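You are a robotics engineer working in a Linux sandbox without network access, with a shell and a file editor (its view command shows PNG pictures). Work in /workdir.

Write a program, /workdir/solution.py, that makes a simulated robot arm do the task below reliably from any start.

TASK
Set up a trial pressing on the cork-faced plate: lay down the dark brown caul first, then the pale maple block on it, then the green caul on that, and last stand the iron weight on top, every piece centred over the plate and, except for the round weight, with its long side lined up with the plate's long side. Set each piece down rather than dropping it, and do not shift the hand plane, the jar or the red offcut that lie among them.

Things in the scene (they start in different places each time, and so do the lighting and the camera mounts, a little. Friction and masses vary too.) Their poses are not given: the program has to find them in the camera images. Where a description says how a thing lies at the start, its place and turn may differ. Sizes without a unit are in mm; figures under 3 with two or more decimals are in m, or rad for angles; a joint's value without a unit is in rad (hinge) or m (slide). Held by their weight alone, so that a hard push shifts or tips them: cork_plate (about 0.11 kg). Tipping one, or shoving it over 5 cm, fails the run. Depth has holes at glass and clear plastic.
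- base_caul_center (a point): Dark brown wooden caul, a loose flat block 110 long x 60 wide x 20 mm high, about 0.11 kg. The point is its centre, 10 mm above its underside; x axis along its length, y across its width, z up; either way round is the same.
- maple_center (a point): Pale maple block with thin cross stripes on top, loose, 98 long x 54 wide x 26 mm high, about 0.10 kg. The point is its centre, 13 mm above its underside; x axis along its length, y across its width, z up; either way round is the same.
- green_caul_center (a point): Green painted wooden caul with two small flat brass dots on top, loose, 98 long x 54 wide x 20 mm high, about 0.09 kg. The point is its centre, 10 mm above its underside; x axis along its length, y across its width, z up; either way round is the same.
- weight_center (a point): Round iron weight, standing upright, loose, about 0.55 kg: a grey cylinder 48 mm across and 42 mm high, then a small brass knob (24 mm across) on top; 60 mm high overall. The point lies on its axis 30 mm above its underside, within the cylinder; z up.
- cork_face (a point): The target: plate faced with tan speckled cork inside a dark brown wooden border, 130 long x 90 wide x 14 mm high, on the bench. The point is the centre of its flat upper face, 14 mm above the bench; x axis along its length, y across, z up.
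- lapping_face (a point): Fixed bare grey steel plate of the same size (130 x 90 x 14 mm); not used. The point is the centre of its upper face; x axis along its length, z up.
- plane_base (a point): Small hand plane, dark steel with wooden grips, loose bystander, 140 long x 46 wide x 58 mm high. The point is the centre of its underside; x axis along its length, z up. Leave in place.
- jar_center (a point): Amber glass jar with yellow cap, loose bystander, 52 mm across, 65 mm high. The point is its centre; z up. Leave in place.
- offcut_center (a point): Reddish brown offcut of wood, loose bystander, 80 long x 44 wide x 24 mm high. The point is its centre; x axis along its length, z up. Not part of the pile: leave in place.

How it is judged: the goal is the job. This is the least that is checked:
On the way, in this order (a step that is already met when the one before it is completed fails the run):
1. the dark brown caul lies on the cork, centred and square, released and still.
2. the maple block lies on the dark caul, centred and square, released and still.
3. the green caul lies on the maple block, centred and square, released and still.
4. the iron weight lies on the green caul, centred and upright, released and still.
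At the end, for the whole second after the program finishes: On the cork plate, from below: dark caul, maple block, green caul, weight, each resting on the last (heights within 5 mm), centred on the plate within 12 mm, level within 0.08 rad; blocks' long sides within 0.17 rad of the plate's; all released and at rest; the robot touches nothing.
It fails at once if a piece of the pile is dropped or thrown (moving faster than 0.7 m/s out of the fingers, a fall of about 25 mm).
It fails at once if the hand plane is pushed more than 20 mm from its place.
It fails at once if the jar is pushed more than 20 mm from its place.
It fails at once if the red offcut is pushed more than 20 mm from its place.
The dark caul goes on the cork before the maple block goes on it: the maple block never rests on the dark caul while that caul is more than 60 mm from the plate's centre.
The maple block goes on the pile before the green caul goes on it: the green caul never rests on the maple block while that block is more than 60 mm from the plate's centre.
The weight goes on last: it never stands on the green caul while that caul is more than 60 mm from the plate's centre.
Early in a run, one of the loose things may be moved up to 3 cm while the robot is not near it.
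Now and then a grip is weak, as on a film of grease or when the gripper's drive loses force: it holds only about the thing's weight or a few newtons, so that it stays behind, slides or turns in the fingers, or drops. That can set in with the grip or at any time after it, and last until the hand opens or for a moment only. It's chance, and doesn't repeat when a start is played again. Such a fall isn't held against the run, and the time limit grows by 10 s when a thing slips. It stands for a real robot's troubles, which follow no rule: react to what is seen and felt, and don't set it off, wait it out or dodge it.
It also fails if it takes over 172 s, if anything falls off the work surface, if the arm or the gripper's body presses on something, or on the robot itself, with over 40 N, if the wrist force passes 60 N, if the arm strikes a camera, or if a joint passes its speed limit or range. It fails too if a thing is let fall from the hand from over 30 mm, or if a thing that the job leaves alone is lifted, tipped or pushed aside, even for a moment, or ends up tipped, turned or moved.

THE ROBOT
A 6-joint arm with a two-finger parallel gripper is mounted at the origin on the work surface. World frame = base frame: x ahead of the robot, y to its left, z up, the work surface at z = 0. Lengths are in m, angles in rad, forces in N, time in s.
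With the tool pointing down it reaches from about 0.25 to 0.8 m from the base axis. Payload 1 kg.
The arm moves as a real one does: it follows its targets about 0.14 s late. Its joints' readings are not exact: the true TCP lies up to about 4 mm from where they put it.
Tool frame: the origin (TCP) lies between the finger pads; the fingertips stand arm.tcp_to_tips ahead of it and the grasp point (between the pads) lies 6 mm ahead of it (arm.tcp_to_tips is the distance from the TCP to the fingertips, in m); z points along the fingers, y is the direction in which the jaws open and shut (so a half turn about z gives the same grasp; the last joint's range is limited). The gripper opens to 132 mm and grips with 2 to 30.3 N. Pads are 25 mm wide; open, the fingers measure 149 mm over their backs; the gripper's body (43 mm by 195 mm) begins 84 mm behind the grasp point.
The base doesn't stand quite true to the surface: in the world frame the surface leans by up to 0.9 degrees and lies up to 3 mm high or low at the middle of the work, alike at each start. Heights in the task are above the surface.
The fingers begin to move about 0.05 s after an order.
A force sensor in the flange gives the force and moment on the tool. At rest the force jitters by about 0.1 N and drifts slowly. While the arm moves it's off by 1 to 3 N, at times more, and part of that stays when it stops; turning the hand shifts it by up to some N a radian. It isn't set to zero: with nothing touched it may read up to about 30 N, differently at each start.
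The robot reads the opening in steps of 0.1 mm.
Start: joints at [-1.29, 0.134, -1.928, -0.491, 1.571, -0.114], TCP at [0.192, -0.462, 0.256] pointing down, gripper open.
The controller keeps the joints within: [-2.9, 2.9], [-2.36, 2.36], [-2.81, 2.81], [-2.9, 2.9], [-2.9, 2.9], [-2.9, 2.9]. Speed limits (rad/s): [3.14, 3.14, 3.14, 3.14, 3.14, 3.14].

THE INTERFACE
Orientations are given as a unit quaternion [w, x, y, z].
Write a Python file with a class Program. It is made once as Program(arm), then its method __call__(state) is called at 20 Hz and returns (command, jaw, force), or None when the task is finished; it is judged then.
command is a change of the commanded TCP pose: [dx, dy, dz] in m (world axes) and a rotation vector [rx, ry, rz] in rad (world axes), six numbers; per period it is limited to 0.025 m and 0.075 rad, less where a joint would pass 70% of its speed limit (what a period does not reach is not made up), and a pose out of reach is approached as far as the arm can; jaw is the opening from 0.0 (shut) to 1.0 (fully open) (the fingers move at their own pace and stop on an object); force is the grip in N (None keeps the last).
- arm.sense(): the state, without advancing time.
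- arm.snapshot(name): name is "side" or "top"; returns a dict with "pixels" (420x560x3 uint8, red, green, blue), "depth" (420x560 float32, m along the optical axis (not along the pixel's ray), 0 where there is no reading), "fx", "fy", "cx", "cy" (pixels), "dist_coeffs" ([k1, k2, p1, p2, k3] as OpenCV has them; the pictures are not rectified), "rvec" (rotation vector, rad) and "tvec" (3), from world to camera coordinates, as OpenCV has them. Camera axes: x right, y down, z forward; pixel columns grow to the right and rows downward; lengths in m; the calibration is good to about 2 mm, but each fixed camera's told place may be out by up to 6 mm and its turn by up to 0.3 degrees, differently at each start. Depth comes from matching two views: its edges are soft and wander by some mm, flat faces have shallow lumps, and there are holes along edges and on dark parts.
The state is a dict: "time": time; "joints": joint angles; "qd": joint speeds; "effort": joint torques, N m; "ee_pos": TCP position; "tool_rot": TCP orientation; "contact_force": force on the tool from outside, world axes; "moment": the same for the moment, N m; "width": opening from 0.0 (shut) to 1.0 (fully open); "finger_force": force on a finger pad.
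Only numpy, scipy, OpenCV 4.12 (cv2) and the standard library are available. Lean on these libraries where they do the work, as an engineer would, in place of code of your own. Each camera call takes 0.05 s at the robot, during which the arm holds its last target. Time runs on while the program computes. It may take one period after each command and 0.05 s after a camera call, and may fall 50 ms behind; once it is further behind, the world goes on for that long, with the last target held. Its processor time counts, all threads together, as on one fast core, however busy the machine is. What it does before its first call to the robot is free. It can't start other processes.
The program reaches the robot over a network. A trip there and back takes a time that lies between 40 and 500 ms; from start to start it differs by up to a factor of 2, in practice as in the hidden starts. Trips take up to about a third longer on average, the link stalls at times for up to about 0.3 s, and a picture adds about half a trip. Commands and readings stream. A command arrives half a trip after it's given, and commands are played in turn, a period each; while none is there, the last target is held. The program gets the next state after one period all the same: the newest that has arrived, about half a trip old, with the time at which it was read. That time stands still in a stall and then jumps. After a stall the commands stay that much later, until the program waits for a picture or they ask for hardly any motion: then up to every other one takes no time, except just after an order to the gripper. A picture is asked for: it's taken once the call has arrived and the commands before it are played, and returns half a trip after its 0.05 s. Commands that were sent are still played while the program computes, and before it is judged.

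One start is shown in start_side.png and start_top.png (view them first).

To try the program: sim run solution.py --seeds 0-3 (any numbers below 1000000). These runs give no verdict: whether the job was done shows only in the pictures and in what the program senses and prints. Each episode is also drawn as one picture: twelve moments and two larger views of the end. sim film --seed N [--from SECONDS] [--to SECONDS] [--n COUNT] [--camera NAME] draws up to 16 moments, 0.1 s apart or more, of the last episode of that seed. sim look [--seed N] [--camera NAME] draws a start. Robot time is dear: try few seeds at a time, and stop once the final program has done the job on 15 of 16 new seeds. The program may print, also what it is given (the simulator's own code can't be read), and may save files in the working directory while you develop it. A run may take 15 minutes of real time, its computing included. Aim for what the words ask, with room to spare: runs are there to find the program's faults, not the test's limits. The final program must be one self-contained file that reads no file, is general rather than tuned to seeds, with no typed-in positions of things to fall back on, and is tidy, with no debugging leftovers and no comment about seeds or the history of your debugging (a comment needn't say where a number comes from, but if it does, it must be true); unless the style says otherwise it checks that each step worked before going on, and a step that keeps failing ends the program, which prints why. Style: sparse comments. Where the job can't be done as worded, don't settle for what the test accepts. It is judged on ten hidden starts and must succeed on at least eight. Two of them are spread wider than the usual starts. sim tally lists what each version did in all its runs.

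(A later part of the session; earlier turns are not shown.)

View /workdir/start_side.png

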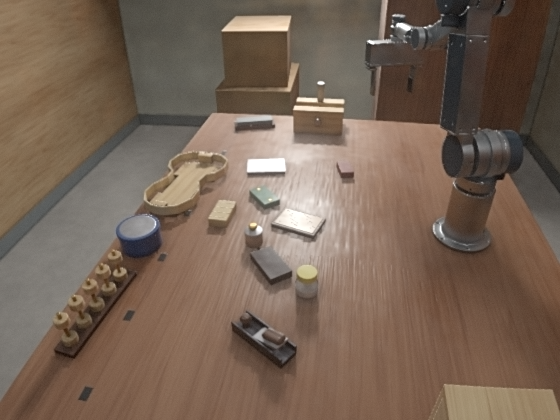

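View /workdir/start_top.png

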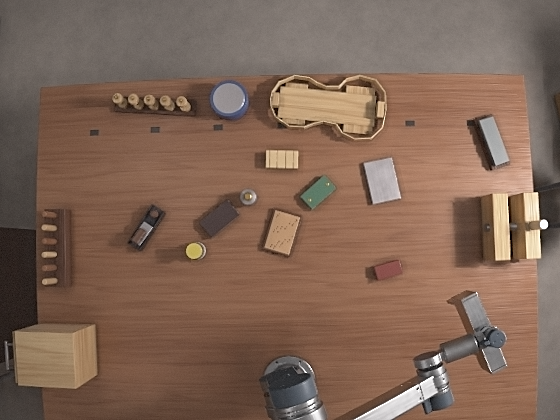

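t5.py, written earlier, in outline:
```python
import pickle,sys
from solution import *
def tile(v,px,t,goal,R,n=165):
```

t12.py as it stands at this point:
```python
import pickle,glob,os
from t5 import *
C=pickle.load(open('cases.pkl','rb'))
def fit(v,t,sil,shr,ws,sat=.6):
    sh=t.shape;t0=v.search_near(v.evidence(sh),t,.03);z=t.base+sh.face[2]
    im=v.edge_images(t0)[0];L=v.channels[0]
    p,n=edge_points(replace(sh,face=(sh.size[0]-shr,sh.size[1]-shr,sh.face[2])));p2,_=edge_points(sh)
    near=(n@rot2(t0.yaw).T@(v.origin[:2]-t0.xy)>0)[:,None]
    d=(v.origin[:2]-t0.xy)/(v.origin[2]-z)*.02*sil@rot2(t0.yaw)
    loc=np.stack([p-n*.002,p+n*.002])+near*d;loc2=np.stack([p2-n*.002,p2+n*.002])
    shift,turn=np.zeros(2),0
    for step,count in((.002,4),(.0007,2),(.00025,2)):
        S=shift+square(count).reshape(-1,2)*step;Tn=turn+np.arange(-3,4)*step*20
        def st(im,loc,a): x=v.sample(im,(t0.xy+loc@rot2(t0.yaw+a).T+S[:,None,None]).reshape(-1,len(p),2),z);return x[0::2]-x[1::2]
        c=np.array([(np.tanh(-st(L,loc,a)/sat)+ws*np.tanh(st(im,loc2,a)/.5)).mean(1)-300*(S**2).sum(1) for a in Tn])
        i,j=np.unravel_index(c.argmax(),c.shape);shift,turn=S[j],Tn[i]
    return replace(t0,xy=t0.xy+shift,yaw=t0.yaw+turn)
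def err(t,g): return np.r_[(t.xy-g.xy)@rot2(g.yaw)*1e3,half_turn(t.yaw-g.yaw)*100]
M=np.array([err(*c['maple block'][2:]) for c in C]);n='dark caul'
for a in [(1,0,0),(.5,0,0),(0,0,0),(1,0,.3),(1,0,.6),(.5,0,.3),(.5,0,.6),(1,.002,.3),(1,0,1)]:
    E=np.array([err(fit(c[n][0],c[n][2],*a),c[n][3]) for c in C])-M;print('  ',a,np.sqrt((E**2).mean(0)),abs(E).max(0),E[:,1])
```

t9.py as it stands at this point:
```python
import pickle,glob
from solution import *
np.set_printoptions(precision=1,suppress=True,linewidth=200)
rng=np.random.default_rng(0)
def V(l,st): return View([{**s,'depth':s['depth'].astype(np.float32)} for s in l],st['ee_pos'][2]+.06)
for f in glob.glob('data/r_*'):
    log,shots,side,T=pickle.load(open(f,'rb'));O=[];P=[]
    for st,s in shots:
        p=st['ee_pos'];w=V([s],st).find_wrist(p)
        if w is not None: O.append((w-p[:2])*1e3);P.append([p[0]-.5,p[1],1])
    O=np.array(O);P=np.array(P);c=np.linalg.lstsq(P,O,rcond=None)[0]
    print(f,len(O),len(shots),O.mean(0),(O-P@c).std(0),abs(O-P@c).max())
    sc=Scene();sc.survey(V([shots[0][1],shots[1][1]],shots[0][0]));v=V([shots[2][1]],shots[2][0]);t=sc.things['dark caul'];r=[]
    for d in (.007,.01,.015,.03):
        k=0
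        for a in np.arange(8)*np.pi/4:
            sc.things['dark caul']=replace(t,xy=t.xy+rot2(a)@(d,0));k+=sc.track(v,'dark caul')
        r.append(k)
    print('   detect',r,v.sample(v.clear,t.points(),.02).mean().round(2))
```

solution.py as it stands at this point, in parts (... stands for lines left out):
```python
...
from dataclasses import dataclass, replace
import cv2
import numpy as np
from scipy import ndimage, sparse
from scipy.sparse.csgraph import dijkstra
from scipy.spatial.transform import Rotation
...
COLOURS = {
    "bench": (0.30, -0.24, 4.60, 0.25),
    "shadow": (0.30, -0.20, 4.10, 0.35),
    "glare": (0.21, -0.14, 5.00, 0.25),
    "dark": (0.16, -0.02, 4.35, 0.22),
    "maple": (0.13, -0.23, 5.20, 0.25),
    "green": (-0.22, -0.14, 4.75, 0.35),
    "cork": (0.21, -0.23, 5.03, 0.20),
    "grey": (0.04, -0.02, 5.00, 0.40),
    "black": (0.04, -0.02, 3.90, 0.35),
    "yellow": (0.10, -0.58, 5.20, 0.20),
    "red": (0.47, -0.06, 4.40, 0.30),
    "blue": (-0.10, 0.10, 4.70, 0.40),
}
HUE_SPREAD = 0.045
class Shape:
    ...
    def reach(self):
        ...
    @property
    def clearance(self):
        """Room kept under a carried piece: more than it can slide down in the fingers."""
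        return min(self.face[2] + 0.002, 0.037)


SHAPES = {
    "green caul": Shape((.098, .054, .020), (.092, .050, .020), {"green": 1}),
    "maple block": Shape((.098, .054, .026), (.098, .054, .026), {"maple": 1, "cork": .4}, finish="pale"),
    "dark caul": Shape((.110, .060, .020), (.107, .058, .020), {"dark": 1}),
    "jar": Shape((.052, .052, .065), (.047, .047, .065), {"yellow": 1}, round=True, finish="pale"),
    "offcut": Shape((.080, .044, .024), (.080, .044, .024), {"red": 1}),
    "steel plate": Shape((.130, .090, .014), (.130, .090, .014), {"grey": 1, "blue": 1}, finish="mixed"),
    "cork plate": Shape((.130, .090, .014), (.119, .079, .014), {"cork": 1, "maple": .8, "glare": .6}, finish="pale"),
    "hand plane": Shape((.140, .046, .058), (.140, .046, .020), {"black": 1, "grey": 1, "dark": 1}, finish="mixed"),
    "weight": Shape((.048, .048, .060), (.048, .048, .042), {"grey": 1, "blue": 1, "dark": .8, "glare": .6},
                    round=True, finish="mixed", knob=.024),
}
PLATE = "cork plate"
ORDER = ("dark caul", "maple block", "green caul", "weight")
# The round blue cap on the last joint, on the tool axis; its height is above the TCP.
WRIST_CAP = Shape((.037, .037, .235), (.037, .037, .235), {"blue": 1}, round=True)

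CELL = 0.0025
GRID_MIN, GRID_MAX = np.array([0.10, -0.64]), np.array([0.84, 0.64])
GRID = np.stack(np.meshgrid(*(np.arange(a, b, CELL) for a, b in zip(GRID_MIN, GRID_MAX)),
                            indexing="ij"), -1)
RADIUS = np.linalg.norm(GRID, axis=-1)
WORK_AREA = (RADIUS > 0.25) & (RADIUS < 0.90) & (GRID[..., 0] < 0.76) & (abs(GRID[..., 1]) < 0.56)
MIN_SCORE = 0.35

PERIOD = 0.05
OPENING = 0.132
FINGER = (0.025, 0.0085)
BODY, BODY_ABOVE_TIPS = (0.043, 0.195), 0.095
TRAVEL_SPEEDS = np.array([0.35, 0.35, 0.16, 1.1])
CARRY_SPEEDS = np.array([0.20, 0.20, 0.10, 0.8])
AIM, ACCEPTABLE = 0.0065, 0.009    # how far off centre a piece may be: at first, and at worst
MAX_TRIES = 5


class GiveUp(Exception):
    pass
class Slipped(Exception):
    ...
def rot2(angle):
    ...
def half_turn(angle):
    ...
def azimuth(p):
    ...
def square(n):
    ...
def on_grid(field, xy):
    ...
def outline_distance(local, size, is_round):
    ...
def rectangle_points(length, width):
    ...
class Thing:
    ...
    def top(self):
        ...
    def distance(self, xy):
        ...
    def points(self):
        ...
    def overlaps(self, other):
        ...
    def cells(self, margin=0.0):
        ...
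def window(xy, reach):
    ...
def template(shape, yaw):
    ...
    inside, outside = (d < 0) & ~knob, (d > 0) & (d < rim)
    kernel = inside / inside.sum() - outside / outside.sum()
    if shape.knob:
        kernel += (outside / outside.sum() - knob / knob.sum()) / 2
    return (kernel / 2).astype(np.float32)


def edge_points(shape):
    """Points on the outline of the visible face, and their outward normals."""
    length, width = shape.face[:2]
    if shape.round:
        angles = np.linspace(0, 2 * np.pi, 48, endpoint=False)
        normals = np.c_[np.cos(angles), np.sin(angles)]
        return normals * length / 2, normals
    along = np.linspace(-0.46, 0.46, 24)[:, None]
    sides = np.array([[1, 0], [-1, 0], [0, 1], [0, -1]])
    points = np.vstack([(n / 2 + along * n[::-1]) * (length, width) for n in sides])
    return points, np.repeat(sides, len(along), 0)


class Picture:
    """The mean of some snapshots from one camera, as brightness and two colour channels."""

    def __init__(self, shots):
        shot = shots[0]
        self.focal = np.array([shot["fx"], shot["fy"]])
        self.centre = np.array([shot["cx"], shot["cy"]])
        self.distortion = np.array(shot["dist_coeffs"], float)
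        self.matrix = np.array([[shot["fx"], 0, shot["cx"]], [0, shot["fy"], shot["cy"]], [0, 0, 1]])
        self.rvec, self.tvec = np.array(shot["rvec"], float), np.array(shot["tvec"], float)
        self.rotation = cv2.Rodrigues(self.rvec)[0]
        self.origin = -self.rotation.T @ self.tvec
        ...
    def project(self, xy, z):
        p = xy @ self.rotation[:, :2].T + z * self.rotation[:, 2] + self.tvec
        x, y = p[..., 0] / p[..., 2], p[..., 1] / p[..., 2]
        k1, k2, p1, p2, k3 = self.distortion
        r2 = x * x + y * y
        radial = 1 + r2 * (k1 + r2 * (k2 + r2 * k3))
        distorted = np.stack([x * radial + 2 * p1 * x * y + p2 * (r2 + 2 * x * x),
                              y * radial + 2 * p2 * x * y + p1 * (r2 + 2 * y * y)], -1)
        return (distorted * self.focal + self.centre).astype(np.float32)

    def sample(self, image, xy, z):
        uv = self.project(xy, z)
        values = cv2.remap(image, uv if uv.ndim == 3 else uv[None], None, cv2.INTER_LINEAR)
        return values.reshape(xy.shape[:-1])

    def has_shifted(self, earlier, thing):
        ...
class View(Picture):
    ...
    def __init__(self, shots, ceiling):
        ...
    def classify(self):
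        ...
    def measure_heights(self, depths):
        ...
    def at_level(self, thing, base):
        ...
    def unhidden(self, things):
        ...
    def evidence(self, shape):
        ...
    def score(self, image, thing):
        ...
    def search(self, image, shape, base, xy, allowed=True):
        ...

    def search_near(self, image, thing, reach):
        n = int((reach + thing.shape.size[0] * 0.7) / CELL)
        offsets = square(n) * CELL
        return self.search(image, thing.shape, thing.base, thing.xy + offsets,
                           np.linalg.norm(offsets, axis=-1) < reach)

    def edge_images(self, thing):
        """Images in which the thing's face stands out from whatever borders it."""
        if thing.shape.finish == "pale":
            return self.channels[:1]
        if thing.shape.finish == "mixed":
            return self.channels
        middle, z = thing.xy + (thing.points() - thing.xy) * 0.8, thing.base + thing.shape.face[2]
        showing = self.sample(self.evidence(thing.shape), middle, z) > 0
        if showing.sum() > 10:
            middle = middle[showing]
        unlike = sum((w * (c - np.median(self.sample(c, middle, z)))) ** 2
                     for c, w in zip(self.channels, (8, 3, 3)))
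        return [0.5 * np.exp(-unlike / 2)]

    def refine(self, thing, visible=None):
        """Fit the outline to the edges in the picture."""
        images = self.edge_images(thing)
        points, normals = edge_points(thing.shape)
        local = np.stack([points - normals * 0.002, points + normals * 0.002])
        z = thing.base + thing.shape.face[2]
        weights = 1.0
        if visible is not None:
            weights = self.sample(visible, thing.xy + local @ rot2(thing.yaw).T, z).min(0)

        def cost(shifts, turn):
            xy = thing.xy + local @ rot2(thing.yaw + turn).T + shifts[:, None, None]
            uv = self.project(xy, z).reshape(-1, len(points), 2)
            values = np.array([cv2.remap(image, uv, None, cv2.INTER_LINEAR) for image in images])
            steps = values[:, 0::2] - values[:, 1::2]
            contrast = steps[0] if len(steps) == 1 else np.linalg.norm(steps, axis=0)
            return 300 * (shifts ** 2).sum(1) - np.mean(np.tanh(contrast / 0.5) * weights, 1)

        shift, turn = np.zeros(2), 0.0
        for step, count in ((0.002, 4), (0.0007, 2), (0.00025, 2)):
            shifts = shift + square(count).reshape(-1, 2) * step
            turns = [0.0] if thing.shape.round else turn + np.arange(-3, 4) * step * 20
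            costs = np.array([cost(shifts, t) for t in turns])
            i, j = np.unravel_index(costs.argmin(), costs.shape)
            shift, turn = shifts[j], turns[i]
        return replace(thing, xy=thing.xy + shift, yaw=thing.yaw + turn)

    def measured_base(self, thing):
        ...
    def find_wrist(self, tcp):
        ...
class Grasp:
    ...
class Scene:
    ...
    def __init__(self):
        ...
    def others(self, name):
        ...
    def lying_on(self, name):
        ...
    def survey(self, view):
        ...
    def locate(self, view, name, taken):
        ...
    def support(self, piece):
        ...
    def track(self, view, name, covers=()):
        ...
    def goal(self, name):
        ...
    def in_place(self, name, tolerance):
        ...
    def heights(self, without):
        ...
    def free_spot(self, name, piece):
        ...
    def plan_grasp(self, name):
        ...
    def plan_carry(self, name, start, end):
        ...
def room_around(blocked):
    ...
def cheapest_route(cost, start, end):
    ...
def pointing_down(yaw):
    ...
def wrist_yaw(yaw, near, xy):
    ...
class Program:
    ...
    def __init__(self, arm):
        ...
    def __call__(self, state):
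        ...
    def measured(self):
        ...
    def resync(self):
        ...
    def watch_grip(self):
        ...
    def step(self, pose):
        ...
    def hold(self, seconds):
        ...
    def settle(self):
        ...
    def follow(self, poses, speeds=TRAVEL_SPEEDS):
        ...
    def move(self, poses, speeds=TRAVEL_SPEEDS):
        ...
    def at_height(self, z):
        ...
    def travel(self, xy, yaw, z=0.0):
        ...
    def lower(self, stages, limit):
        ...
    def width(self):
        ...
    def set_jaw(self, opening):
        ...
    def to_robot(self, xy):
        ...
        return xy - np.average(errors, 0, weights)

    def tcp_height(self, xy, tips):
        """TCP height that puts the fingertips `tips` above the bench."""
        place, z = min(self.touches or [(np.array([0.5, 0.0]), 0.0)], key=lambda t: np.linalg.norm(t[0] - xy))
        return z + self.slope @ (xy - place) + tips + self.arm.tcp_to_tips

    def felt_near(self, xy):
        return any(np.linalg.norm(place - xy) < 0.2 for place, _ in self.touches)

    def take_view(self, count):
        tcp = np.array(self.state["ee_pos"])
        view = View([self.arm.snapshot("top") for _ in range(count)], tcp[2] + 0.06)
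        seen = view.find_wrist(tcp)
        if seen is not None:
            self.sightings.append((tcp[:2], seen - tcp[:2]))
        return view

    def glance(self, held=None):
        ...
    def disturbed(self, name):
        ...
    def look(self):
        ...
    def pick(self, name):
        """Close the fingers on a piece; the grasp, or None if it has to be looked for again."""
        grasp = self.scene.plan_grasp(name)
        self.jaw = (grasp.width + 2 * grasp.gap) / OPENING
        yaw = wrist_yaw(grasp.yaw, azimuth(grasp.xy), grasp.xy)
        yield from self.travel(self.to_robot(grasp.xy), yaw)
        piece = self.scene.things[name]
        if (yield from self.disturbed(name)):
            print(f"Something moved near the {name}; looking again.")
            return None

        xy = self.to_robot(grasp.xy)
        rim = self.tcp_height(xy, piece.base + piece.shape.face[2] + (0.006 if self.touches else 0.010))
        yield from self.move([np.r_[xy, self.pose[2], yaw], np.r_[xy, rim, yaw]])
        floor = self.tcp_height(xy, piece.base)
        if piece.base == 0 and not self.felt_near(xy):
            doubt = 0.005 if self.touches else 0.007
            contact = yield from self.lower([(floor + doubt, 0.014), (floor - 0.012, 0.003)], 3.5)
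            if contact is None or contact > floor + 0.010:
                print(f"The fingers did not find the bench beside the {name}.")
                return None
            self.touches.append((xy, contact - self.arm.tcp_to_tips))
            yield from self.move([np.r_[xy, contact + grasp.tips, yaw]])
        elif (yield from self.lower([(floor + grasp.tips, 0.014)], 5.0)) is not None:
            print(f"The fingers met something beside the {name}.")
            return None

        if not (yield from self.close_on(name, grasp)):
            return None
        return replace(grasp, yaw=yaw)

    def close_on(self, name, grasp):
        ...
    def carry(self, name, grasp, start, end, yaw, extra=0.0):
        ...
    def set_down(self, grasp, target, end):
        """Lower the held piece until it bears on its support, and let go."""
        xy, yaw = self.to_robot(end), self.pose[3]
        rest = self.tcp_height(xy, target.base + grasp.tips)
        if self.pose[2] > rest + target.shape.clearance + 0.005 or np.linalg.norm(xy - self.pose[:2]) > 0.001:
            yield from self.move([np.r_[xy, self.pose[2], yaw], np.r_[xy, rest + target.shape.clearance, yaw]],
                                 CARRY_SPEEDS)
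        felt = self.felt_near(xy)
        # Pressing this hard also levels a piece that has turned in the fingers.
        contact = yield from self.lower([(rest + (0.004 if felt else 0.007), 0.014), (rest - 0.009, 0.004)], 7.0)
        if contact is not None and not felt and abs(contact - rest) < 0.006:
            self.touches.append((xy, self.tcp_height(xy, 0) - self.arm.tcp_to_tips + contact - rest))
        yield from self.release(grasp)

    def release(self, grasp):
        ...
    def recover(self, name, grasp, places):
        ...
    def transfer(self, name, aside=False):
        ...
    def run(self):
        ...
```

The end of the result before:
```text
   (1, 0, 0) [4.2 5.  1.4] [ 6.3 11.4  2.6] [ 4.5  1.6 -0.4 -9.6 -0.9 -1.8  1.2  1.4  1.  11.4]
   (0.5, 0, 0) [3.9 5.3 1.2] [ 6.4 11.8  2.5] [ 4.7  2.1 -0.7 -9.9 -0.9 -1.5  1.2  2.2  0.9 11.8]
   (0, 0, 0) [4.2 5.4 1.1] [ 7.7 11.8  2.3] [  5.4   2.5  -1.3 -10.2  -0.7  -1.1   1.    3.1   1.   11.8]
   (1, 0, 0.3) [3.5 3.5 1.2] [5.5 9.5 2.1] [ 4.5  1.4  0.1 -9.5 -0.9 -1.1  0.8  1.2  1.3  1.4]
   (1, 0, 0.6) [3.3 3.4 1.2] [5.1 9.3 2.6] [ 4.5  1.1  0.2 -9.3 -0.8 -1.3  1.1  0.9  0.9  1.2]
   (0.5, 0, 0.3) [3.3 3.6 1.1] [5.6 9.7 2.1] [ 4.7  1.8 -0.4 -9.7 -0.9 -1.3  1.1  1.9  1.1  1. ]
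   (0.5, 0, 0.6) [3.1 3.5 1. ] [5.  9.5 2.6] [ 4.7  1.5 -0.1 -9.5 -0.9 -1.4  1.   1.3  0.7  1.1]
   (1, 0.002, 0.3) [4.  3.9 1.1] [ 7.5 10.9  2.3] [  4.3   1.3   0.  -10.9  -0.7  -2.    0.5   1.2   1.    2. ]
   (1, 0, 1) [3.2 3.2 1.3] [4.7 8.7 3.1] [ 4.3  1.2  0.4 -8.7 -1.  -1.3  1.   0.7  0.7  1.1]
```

```bash
cd /workdir; cat > t12.py <<'E'
import pickle,glob,os
from t5 import *
C=pickle.load(open('cases.pkl','rb'))
def fit(v,t,wb,di,do,sil):
    sh=t.shape;t0=v.search_near(v.evidence(sh),t,.03);z=t.base+sh.face[2]
    im=v.edge_images(t0)[0]*2;L=v.channels[0];L0=np.median(v.sample(L,t0.xy+(t0.points()-t0.xy)*.6,z))
    out=((1-wb)*(1-im)+wb*np.clip((L-L0)/.6,0,1)).astype(np.float32)
    p,n=edge_points(replace(sh,face=sh.size))
    near=(n@rot2(t0.yaw).T@(v.origin[:2]-t0.xy)>0)[:,None]
    d=(v.origin[:2]-t0.xy)/(v.origin[2]-z)*.02*sil@rot2(t0.yaw)
    shift,turn=np.zeros(2),0
    for step,count in((.002,4),(.0007,2),(.00025,2)):
        S=shift+square(count).reshape(-1,2)*step;Tn=turn+np.arange(-3,4)*step*20
        def st(im,loc,a): return v.sample(im,(t0.xy+loc@rot2(t0.yaw+a).T+S[:,None]),z)
        c=np.array([(st(im,p-n*di*1e-3,a)*st(out,p+n*do*1e-3+near*d,a)).mean(1)-100*(S**2).sum(1) for a in Tn])
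        i,j=np.unravel_index(c.argmax(),c.shape);shift,turn=S[j],Tn[i]
    return replace(t0,xy=t0.xy+shift,yaw=t0.yaw+turn)
def err(t,g): return np.r_[(t.xy-g.xy)@rot2(g.yaw)*1e3,half_turn(t.yaw-g.yaw)*100]
M=np.array([err(*c['maple block'][2:]) for c in C])
for n in ('dark caul','green caul'):
  for a in [(0,3.5,1,0),(.4,3.5,1,0),(.6,3.5,1,0),(.6,3.5,2,0),(.6,4,1,1),(.6,4,2,.5),(.8,4,2,1),(.6,5,2,0),(.5,5,1,0)]:
    E=np.array([err(fit(c[n][0],c[n][2],*a),c[n][3]) for c in C])-M;print('  ',a,np.sqrt((E**2).mean(0)),abs(E).max(0),E[:,1])
E
python3 t12.py
```

```text
   (0, 3.5, 1, 0) [2.  3.  2.6] [3.6 5.9 4.8] [ 4.8  0.7  0.6 -3.8 -1.7 -1.3  5.9  0.4  1.   3.3]
   (0.4, 3.5, 1, 0) [1.8 2.  2.4] [3.9 4.3 5.7] [ 4.3  0.7  0.7 -3.6 -1.1 -1.4  0.5  0.6  0.4  1.5]
   (0.6, 3.5, 1, 0) [2.  1.9 2.3] [4.9 4.3 5.7] [ 4.3  0.6  0.8 -3.4 -1.  -1.3 -0.1  0.8  0.2  1.2]
   (0.6, 3.5, 2, 0) [2.  2.2 2.4] [4.9 5.3 6.2] [ 5.3  0.8  0.5 -3.5 -1.2 -1.1  1.6  0.8  0.7  1.3]
   (0.6, 4, 1, 1) [2.8 2.4 1.8] [6.2 4.5 3.5] [ 4.5  0.3  0.9 -3.9 -1.1 -2.6  0.9  1.2  1.2  2.6]
   (0.6, 4, 2, 0.5) [2.5 2.5 2. ] [5.8 5.4 4. ] [ 5.4  0.9  0.3 -3.3 -1.1 -2.5  1.7  2.3  1.3  2.3]
   (0.8, 4, 2, 1) [2.9 2.4 1.8] [6.1 4.7 3.8] [ 4.7  1.1 -0.2 -3.3 -1.3 -2.5  1.3  2.3  1.4  2. ]
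   (0.6, 5, 2, 0) [2.2 2.4 2.3] [5.1 5.7 6.1] [ 5.7  1.   0.7 -3.4 -1.  -1.6  1.   1.6  1.2  1.4]
   (0.5, 5, 1, 0) [2.  2.  2.3] [4.4 4.5 6.2] [ 4.5  0.8  0.8 -3.2 -0.9 -1.5  0.5  1.3  0.6  1.4]
   (0, 3.5, 1, 0) [2.8 1.7 1.3] [4.7 3.5 2.5] [ 3.5  2.3  1.1 -1.9 -0.1  0.4  1.2  1.4  0.6  1.5]
   (0.4, 3.5, 1, 0) [2.8 1.7 1.3] [4.6 3.4 2.6] [ 3.4  2.3  0.8 -1.7 -0.1  0.4  1.4  1.8  0.8  1.4]
   (0.6, 3.5, 1, 0) [2.8 1.7 1.3] [4.6 3.4 2.6] [ 3.4  2.3  0.8 -1.4 -0.1  0.2  1.9  2.1  1.   1. ]
   (0.6, 3.5, 2, 0) [2.9 1.8 1.5] [4.6 3.8 2.9] [ 3.8  2.3  0.3 -1.4  0.1 -0.2  1.9  2.3  0.8  1. ]
   (0.6, 4, 1, 1) [2.5 2.  1.1] [4.1 3.4 2.5] [ 3.4  1.8  0.6 -2.6 -0.3 -1.1  2.   2.1  1.   2.4]
   (0.6, 4, 2, 0.5) [2.7 2.  1.4] [4.3 3.8 2.9] [ 3.8  2.5  0.1 -1.7  0.  -0.8  2.   2.6  0.9  2.1]
   (0.8, 4, 2, 1) [3.  2.8 1.3] [4.8 4.2 2.5] [ 4.2  2.8 -0.1 -3.3  0.7 -2.4  3.2  3.2  2.6  3.3]
   (0.6, 5, 2, 0) [2.8 2.  1.1] [4.7 4.  2.5] [ 4.   2.5  0.1 -0.8 -0.1 -0.2  2.5  2.8  1.4  1.2]
   (0.5, 5, 1, 0) [2.8 1.8 1.4] [4.9 3.7 3. ] [ 3.7  2.3  0.8 -1.3  0.   0.3  2.   2.3  1.   1. ]
```

```bash
cd /workdir; python3 - <<'E'
s=open('solution.py').read()
def rep(a,b):
    global s
    assert s.count(a)==1,a
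    s=s.replace(a,b)
def block(a,b,new):
    global s
    i=s.index(a);j=s.index(b,i);s=s[:i]+new+s[j:]
rep("(.092, .050, .020)","(.098, .054, .020)");rep("(.107, .058, .020)","(.110, .060, .020)")
rep("(.037, .037, .235), (.037, .037, .235)","(.039, .039, .235), (.039, .039, .235)")
block("def edge_points","class Picture",'''def edge_points(shape):
    """Points on the outlines seen from above, their outward normals and their heights."""
    length, width, height = shape.face
    if shape.round:
        angles = np.linspace(0, 2 * np.pi, 48, endpoint=False)
        normals = np.c_[np.cos(angles), np.sin(angles)]
        rings = [(length, height)] + [(shape.knob, shape.size[2])] * bool(shape.knob)
        return (np.vstack([normals * d / 2 for d, _ in rings]), np.tile(normals, (len(rings), 1)),
                np.repeat([z for _, z in rings], len(angles)))
    along = np.linspace(-0.46, 0.46, 24)[:, None]
    sides = np.array([[1, 0], [-1, 0], [0, 1], [0, -1]])
    points = np.vstack([(n / 2 + along * n[::-1]) * (length, width) for n in sides])
    return points, np.repeat(sides, len(along), 0), np.full(len(points), height)


def lookup(image, uv):
    return cv2.remap(image, uv, None, cv2.INTER_LINEAR)


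''')
rep("z * self.rotation[:, 2]","np.multiply.outer(z, self.rotation[:, 2])")
rep('''        values = cv2.remap(image, uv if uv.ndim == 3 else uv[None], None, cv2.INTER_LINEAR)
        return values.reshape(xy.shape[:-1])''','''        return lookup(image, uv if uv.ndim == 3 else uv[None]).reshape(xy.shape[:-1])''')
block("    def edge_images","        shift, turn = np.zeros",'''    def edge_measure(self, thing):
        """A function that rates pixels just inside and outside an outline as the thing's edge."""
        light = self.channels[0]
        if thing.shape.finish == "pale":
            return lambda a, b: np.tanh(2 * (lookup(light, a) - lookup(light, b)))
        if thing.shape.finish == "mixed":
            return lambda a, b: np.tanh(2 * np.linalg.norm([lookup(c, a) - lookup(c, b) for c in self.channels], axis=0))
        middle, z = thing.xy + (thing.points() - thing.xy) * 0.8, thing.base + thing.shape.face[2]
        showing = self.sample(self.evidence(thing.shape), middle, z) > 0
        if showing.sum() > 10:
            middle = middle[showing]
        off = [c - np.median(self.sample(c, middle, z)) for c in self.channels]
        alike = np.exp(-((8 * off[0]) ** 2 + (3 * off[1]) ** 2 + (3 * off[2]) ** 2) / 2)
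        # A darker surround may be a shadow's or another thing's edge, so it counts for less.
        unlike = (1 - alike + np.clip(off[0] / 0.6, 0, 1)) / 2
        return lambda a, b: lookup(alike, a) * lookup(unlike, b)

    def refine(self, thing, visible=None):
        """Fit the outline to the edges in the picture."""
        measure = self.edge_measure(thing)
        points, normals, heights = edge_points(thing.shape)
        inward, outward = (0.0035, 0.001) if thing.shape.finish == "plain" else (0.002, 0.002)
        local, z = np.stack([points - normals * inward, points + normals * outward]), thing.base + heights
        weights = 1.0
        if visible is not None:
            weights = self.sample(visible, thing.xy + local @ rot2(thing.yaw).T, z).min(0)

        def cost(shifts, turn):
            inside, outside = self.project(thing.xy + (local @ rot2(thing.yaw + turn).T)[:, None] + shifts[:, None], z)
            return 200 * (shifts ** 2).sum(1) - np.mean(measure(inside, outside) * weights, 1)

''')
open('solution.py','w').write(s)
E
cat > t13.py <<'E'
import pickle
from t5 import *
C=pickle.load(open('cases.pkl','rb'));R=[]
def err(t,g): return np.r_[(t.xy-g.xy)@rot2(g.yaw)*1e3,half_turn(t.yaw-g.yaw)*100]
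for n in ORDER:
    E=[];r=[]
    for c in C:
        v,px,t,g=c[n];t=replace(t,shape=SHAPES[n]);t=v.refine(v.search_near(v.evidence(t.shape),t,.03));E.append(err(t,g));r.append(tile(v,px,t,None,.04 if n=='weight' else .08,98))
    print(n);print(np.array(E).T);R.append(np.hstack(r))
cv2.imwrite('m.png',np.vstack(R))
E
python3 t13.py; python3 t9.py | grep data; sed -i 's/p,_=edge_points/p,_,_=edge_points/' t1.py; cp m.png m2.png; python3 t1.py | head -9
```

View /workdir/m2.png

View /workdir/m.png

```text
dark caul
[[-1.4  3.5 -2.7 -0.5 -3.1 -2.   1.6  1.5  3.3  1.3]
 [ 1.2 -0.5 -0.4 -4.1 -2.5 -1.6  2.3  1.7  0.6  2.3]
 [ 0.  -0.5 -0.5  4.  -1.9  0.   0.4 -1.7  3.3 -2.1]]
maple block
[[-1.1 -0.6 -2.9 -0.3  0.  -3.3  3.1  1.2  1.7 -0.2]
 [-3.1 -1.2 -0.9 -0.4 -1.3 -0.2  2.   1.1  0.3  1.1]
 [-3.  -1.1  0.6 -1.7 -1.4 -0.5 -0.5 -1.6  0.5 -1. ]]
green caul
[[ 0.3  1.2 -1.8 -4.2  0.8  0.5 -1.7  3.5 -2.   1.4]
 [ 0.3  1.  -0.  -1.9 -1.4 -0.1  3.7  3.   1.2  2.2]
 [-0.4  0.  -0.4  0.9 -1.4 -1.   0.5 -0.4  0.5 -1.3]]
weight
[[  1.8   1.7  -1.9  -0.5   0.7  -0.8   5.8   1.    3.3   4.2]
 [  2.7  -1.4  -0.9  -0.6  -0.5  -2.4   1.8   0.3  -0.5   3.5]
 [-12.5   7.5  25.1  53.3  37.5  28.3 -48.4 -17.  -59.  -28.8]]
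data/r_177205362.pkl 22 22 [-1.7 -5. ] [0.5 0.5] 1.2642750504771776
data/r_209728710.pkl 30 30 [-0.5 -1.6] [0.7 0.6] 1.911633920816852
data/r_869949641.pkl 27 27 [ 6.3 -0.8] [0.4 0.7] 2.0647257579614546
data/r_953519547.pkl 22 22 [-1.3 -5.3] [0.9 0.5] 2.141126316857894
data/r_170289112.pkl 26 26 [-5. -1.] [0.4 0.4] 1.0265668137342532
data/r_950419057.pkl 27 27 [-0.3 -2.7] [0.7 0.6] 2.410651794920736
data/r_950642777.pkl 25 25 [ 0.2 -4.7] [0.8 0.7] 1.6466392027667363
data/r_871948601.pkl 22 22 [-3.7  8. ] [0.4 0.7] 1.8185659129507998
data/r_963477377.pkl 25 25 [ 7.2 -0.3] [0.8 0.8] 2.706389106712807
data/r_205169580.pkl 22 22 [-0. -6.] [0.5 0.5] 1.2228372863039407
green caul min [ 0.698  0.037 -0.007  0.25 ] mean [ 0.809  0.063 -0.001  1.537] max [0.891 0.104 0.003 3.675] 27
maple block min [ 0.599  0.152 -0.006  0.   ] mean [ 0.753  0.203 -0.001  0.882] max [0.823 0.247 0.006 1.476] 26
dark caul min [ 0.619  0.155 -0.005  0.515] mean [ 0.793  0.253 -0.001  2.168] max [0.853 0.345 0.006 4.264] 17
jar min [ 0.332  0.039 -0.009  3.373] mean [ 0.456  0.084 -0.003  5.656] max [0.561 0.14  0.004 8.549] 18
offcut min [ 0.67   0.001 -0.005  1.142] mean [ 0.786  0.011 -0.001  2.68 ] max [0.855 0.04  0.004 5.955] 14
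steel plate min [ 0.878  0.216 -0.004  0.2  ] mean [ 0.909  0.23  -0.     1.026] max [0.93  0.245 0.003 1.818] 10
cork plate min [ 0.647  0.169 -0.005  0.2  ] mean [ 0.754  0.254 -0.001  0.94 ] max [0.792 0.355 0.003 1.701] 29
hand plane min [0.418 0.187 0.002 0.492] mean [0.622 0.243 0.007 3.123] max [0.745 0.312 0.015 6.   ] 27
weight min [ 0.47   0.002 -0.     0.25 ] mean [0.627 0.07  0.004 1.566] max [0.715 0.117 0.01  4.771] 11
```

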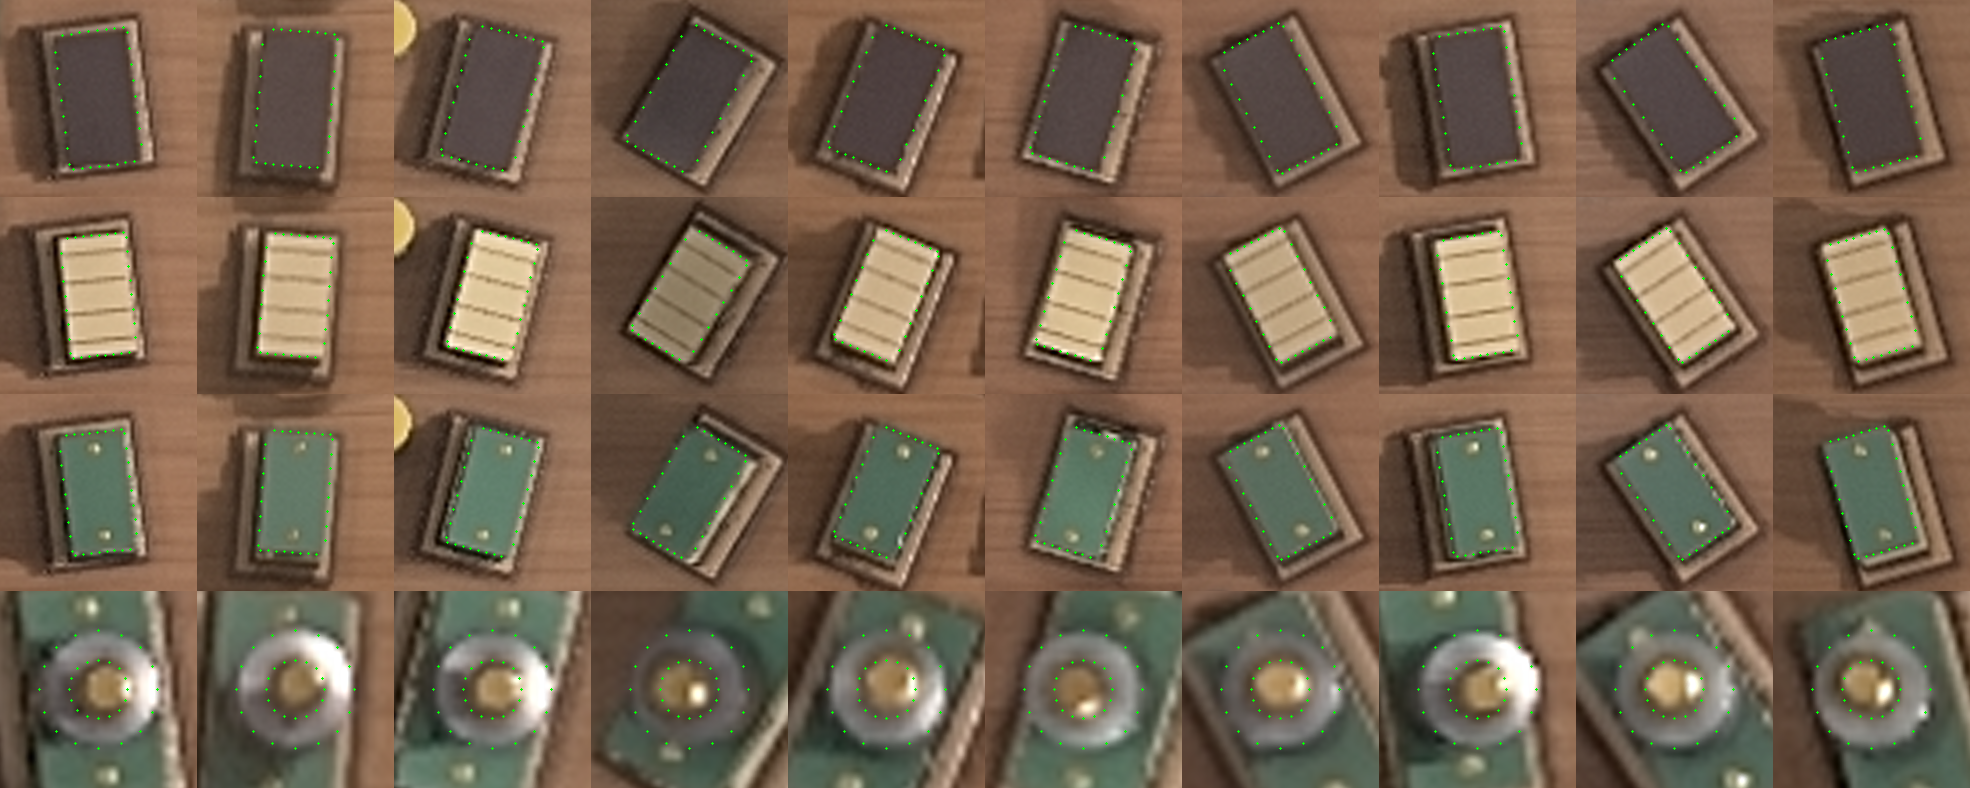

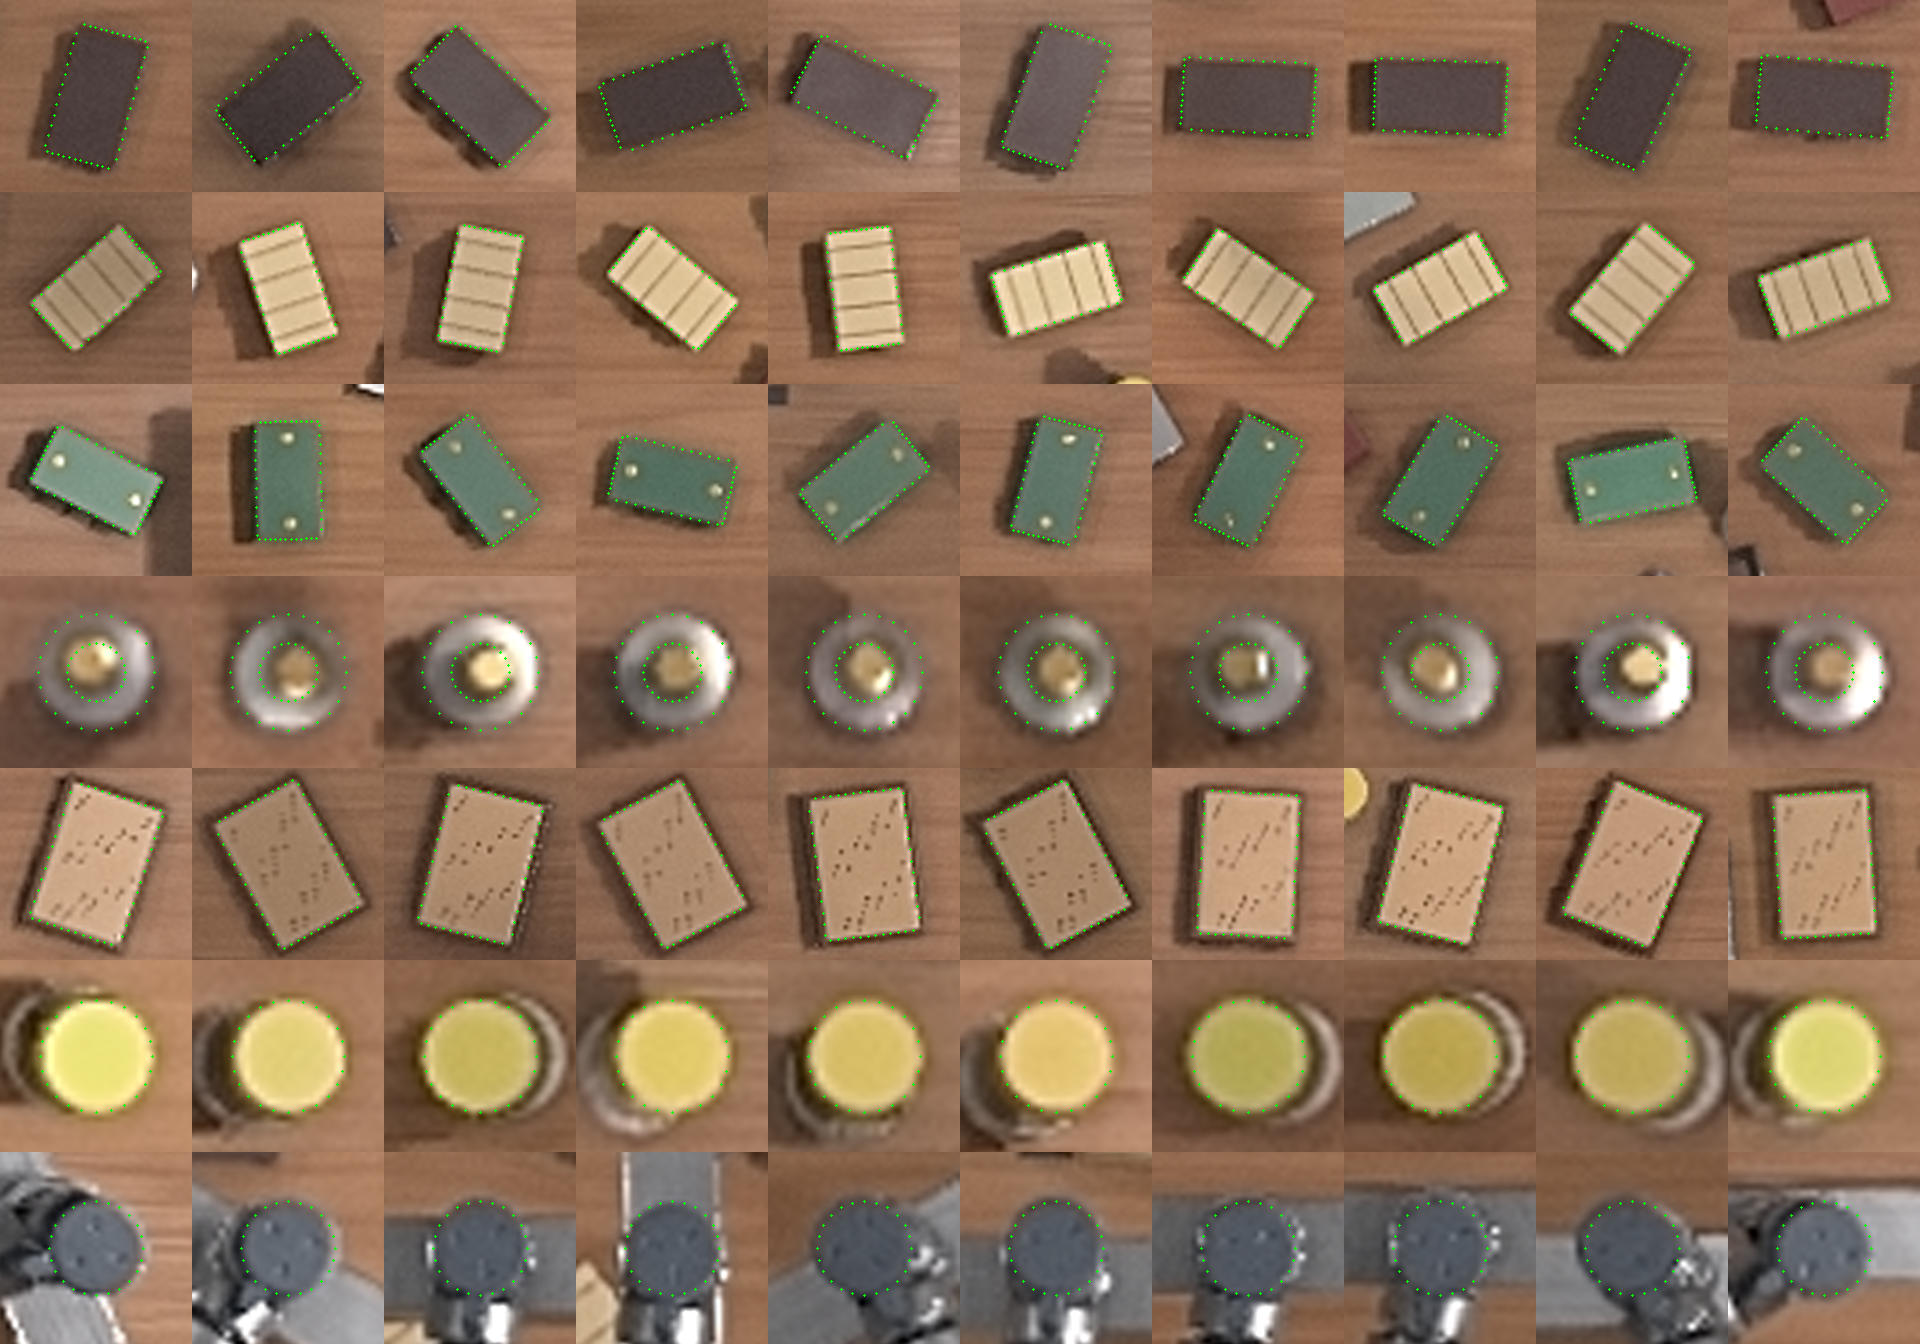

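```bash
cd /workdir; python3 - <<'E'
s=open('solution.py').read()
def rep(a,b):
    global s
    assert s.count(a)==1,a
    s=s.replace(a,b)
def block(a,b,new):
    global s
    i=s.index(a);j=s.index(b,i);s=s[:i]+new+s[j:]
block("def edge_points","def lookup",'''def edge_points(shape):
    """Points on the outline of the visible face, and their outward normals."""
    length, width = shape.face[:2]
    if shape.round:
        angles = np.linspace(0, 2 * np.pi, 48, endpoint=False)
        normals = np.c_[np.cos(angles), np.sin(angles)]
        return normals * length / 2, normals
    along = np.linspace(-0.46, 0.46, 24)[:, None]
    sides = np.array([[1, 0], [-1, 0], [0, 1], [0, -1]])
    points = np.vstack([(n / 2 + along * n[::-1]) * (length, width) for n in sides])
    return points, np.repeat(sides, len(along), 0)


''')
rep("np.multiply.outer(z, self.rotation[:, 2])","z * self.rotation[:, 2]")
rep("points, normals, heights = edge","points, normals = edge")
rep("        local, z = np.stack([points - normals * inward, points + normals * outward]), thing.base + heights\n","        local = np.stack([points - normals * inward, points + normals * outward])\n        z = thing.base + thing.shape.face[2]\n")
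rep("tcp[2] + 0.06)","min(tcp[2] + 0.06, 0.17))")
rep("[0.35, 0.35, 0.16, 1.1]","[0.42, 0.42, 0.18, 1.25]");rep("[0.20, 0.20, 0.10, 0.8]","[0.22, 0.22, 0.11, 0.9]")
rep("def felt_near(self, xy):","def felt_near(self, xy, reach):");rep("< 0.2 for place","< reach for place");rep("not self.felt_near(xy)","not self.felt_near(xy, 0.4)");rep("felt = self.felt_near(xy)","felt = self.felt_near(xy, 0.2)")
open('solution.py','w').write(s)
E
cat > t14.py <<'E'
import pickle,glob
from solution import *
ims=[]
def px(p): return tuple(((p-GRID_MIN)/CELL)[::-1].round().astype(int))
def go(v,i):
    sc=Scene();sc.survey(v);o=[]
    if len(sc.things)<9: print('missing',i,set(SHAPES)-set(sc.things))
    im=cv2.applyColorMap(np.clip(sc.heights(None)/.15*255,0,255).astype(np.uint8),cv2.COLORMAP_TURBO)
    for n,c in zip(ORDER,[(0,0,255),(0,255,255),(0,255,0),(255,255,255)]):
        if sc.things[n].base: continue
        g=sc.plan_grasp(n);t=sc.goal(n);r,h=sc.plan_carry(n,g.xy,t.xy)
        o.append(f"{g.width*1e3:.0f}/{g.gap*1e3:.0f}/{np.linalg.norm(g.xy-sc.things[n].xy)*1e3:.0f}/h{h.max()*1e3:.0f}")
        cv2.polylines(im,[np.array([px(p) for p in r])],False,c)
        for sg in(1,-1):
            for p in g.xy+(rectangle_points(*FINGER)+[0,sg*(g.width/2+g.gap+.004)])@rot2(g.yaw).T: im[px(p)[::-1]]=c
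        sc.things[n]=t
    print(i,*o);ims.append(im[::-1,::-1])
for i,f in enumerate(sorted(glob.glob('data/p_*'))):
    go(View([s for n,s in pickle.load(open(f,'rb'))['shots'] if n=='top'][:2],.17),i)
for f in ['950642777','963477377']:
    sh=pickle.load(open(f'data/r_{f}.pkl','rb'))[1];go(View([{**s,'depth':s['depth'].astype(np.float32)} for _,s in sh[3:5]],.17),f)
ims=ims[-16:];cv2.imwrite('m.png',np.vstack([np.hstack(ims[i:i+4]) for i in range(0,16,4)]))
E
python3 t14.py
```

View /workdir/m.png

```text
0 60/10/0/h46 54/10/0/h88 54/10/0/h87 48/10/0/h117
1 60/10/0/h36 54/10/0/h88 54/10/0/h87 48/10/0/h117
2 60/10/0/h87 54/10/0/h93 54/10/0/h87 48/10/0/h117
3 60/10/0/h80 54/10/0/h88 54/10/0/h82 48/10/0/h117
4 60/10/0/h48 54/10/0/h62 54/10/0/h82 48/10/0/h117
5 60/10/0/h36 54/10/0/h62 54/10/0/h87 48/10/0/h117
6 60/10/0/h36 54/10/0/h62 54/10/0/h82 48/10/0/h117
7 60/10/0/h46 54/10/0/h62 54/10/0/h82 48/10/0/h117
8 60/10/0/h48 54/10/0/h62 54/10/0/h82 48/10/0/h117
9 60/10/0/h82 54/10/0/h88 54/10/0/h87 48/10/0/h117
10 60/10/0/h36 54/10/0/h62 54/10/0/h82 48/10/0/h117
11 60/10/0/h48 54/10/0/h62 54/10/0/h82 48/10/0/h117
12 60/10/0/h36 54/10/0/h62 54/10/0/h82 48/10/0/h117
13 60/10/0/h48 54/10/0/h62 54/10/0/h82 48/10/0/h117
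14 60/10/0/h36 54/10/0/h62 54/10/0/h82 48/10/0/h117
15 60/10/0/h46 54/10/0/h62 54/10/0/h82 48/10/0/h117
16 60/10/0/h42 54/10/0/h62 54/10/0/h82 48/10/0/h117
17 60/10/0/h87 54/10/0/h88 54/10/0/h82 48/10/0/h117
18 60/10/0/h36 54/10/0/h62 54/10/0/h82 48/10/0/h117
19 60/10/0/h36 54/10/0/h62 54/10/0/h82 48/10/0/h117
20 60/10/0/h48 54/10/0/h62 54/10/0/h82 48/10/0/h117
21 60/10/0/h36 54/10/0/h62 54/10/0/h82 48/10/0/h117
22 60/10/0/h51 54/10/0/h62 54/10/0/h82 48/10/0/h117
23 60/10/0/h82 54/10/0/h62 54/10/0/h82 48/10/0/h117
24 60/10/0/h46 54/10/0/h86 54/10/0/h82 48/10/0/h117
25 60/10/0/h42 54/10/0/h62 54/10/0/h82 48/10/0/h117
26 60/10/0/h36 54/10/0/h62 54/10/0/h82 48/10/0/h117
27 60/10/0/h36 54/10/0/h62 54/10/0/h82 48/10/0/h117
28 60/10/0/h42 54/10/0/h62 54/10/0/h82 48/10/0/h117
29 60/10/0/h36 54/10/0/h62 54/10/0/h82 48/10/0/h117
950642777 60/10/0/h69 54/10/0/h62 54/10/0/h82 48/10/0/h117
963477377 60/10/0/h51 54/10/0/h62 54/10/0/h82 48/10/0/h117
```

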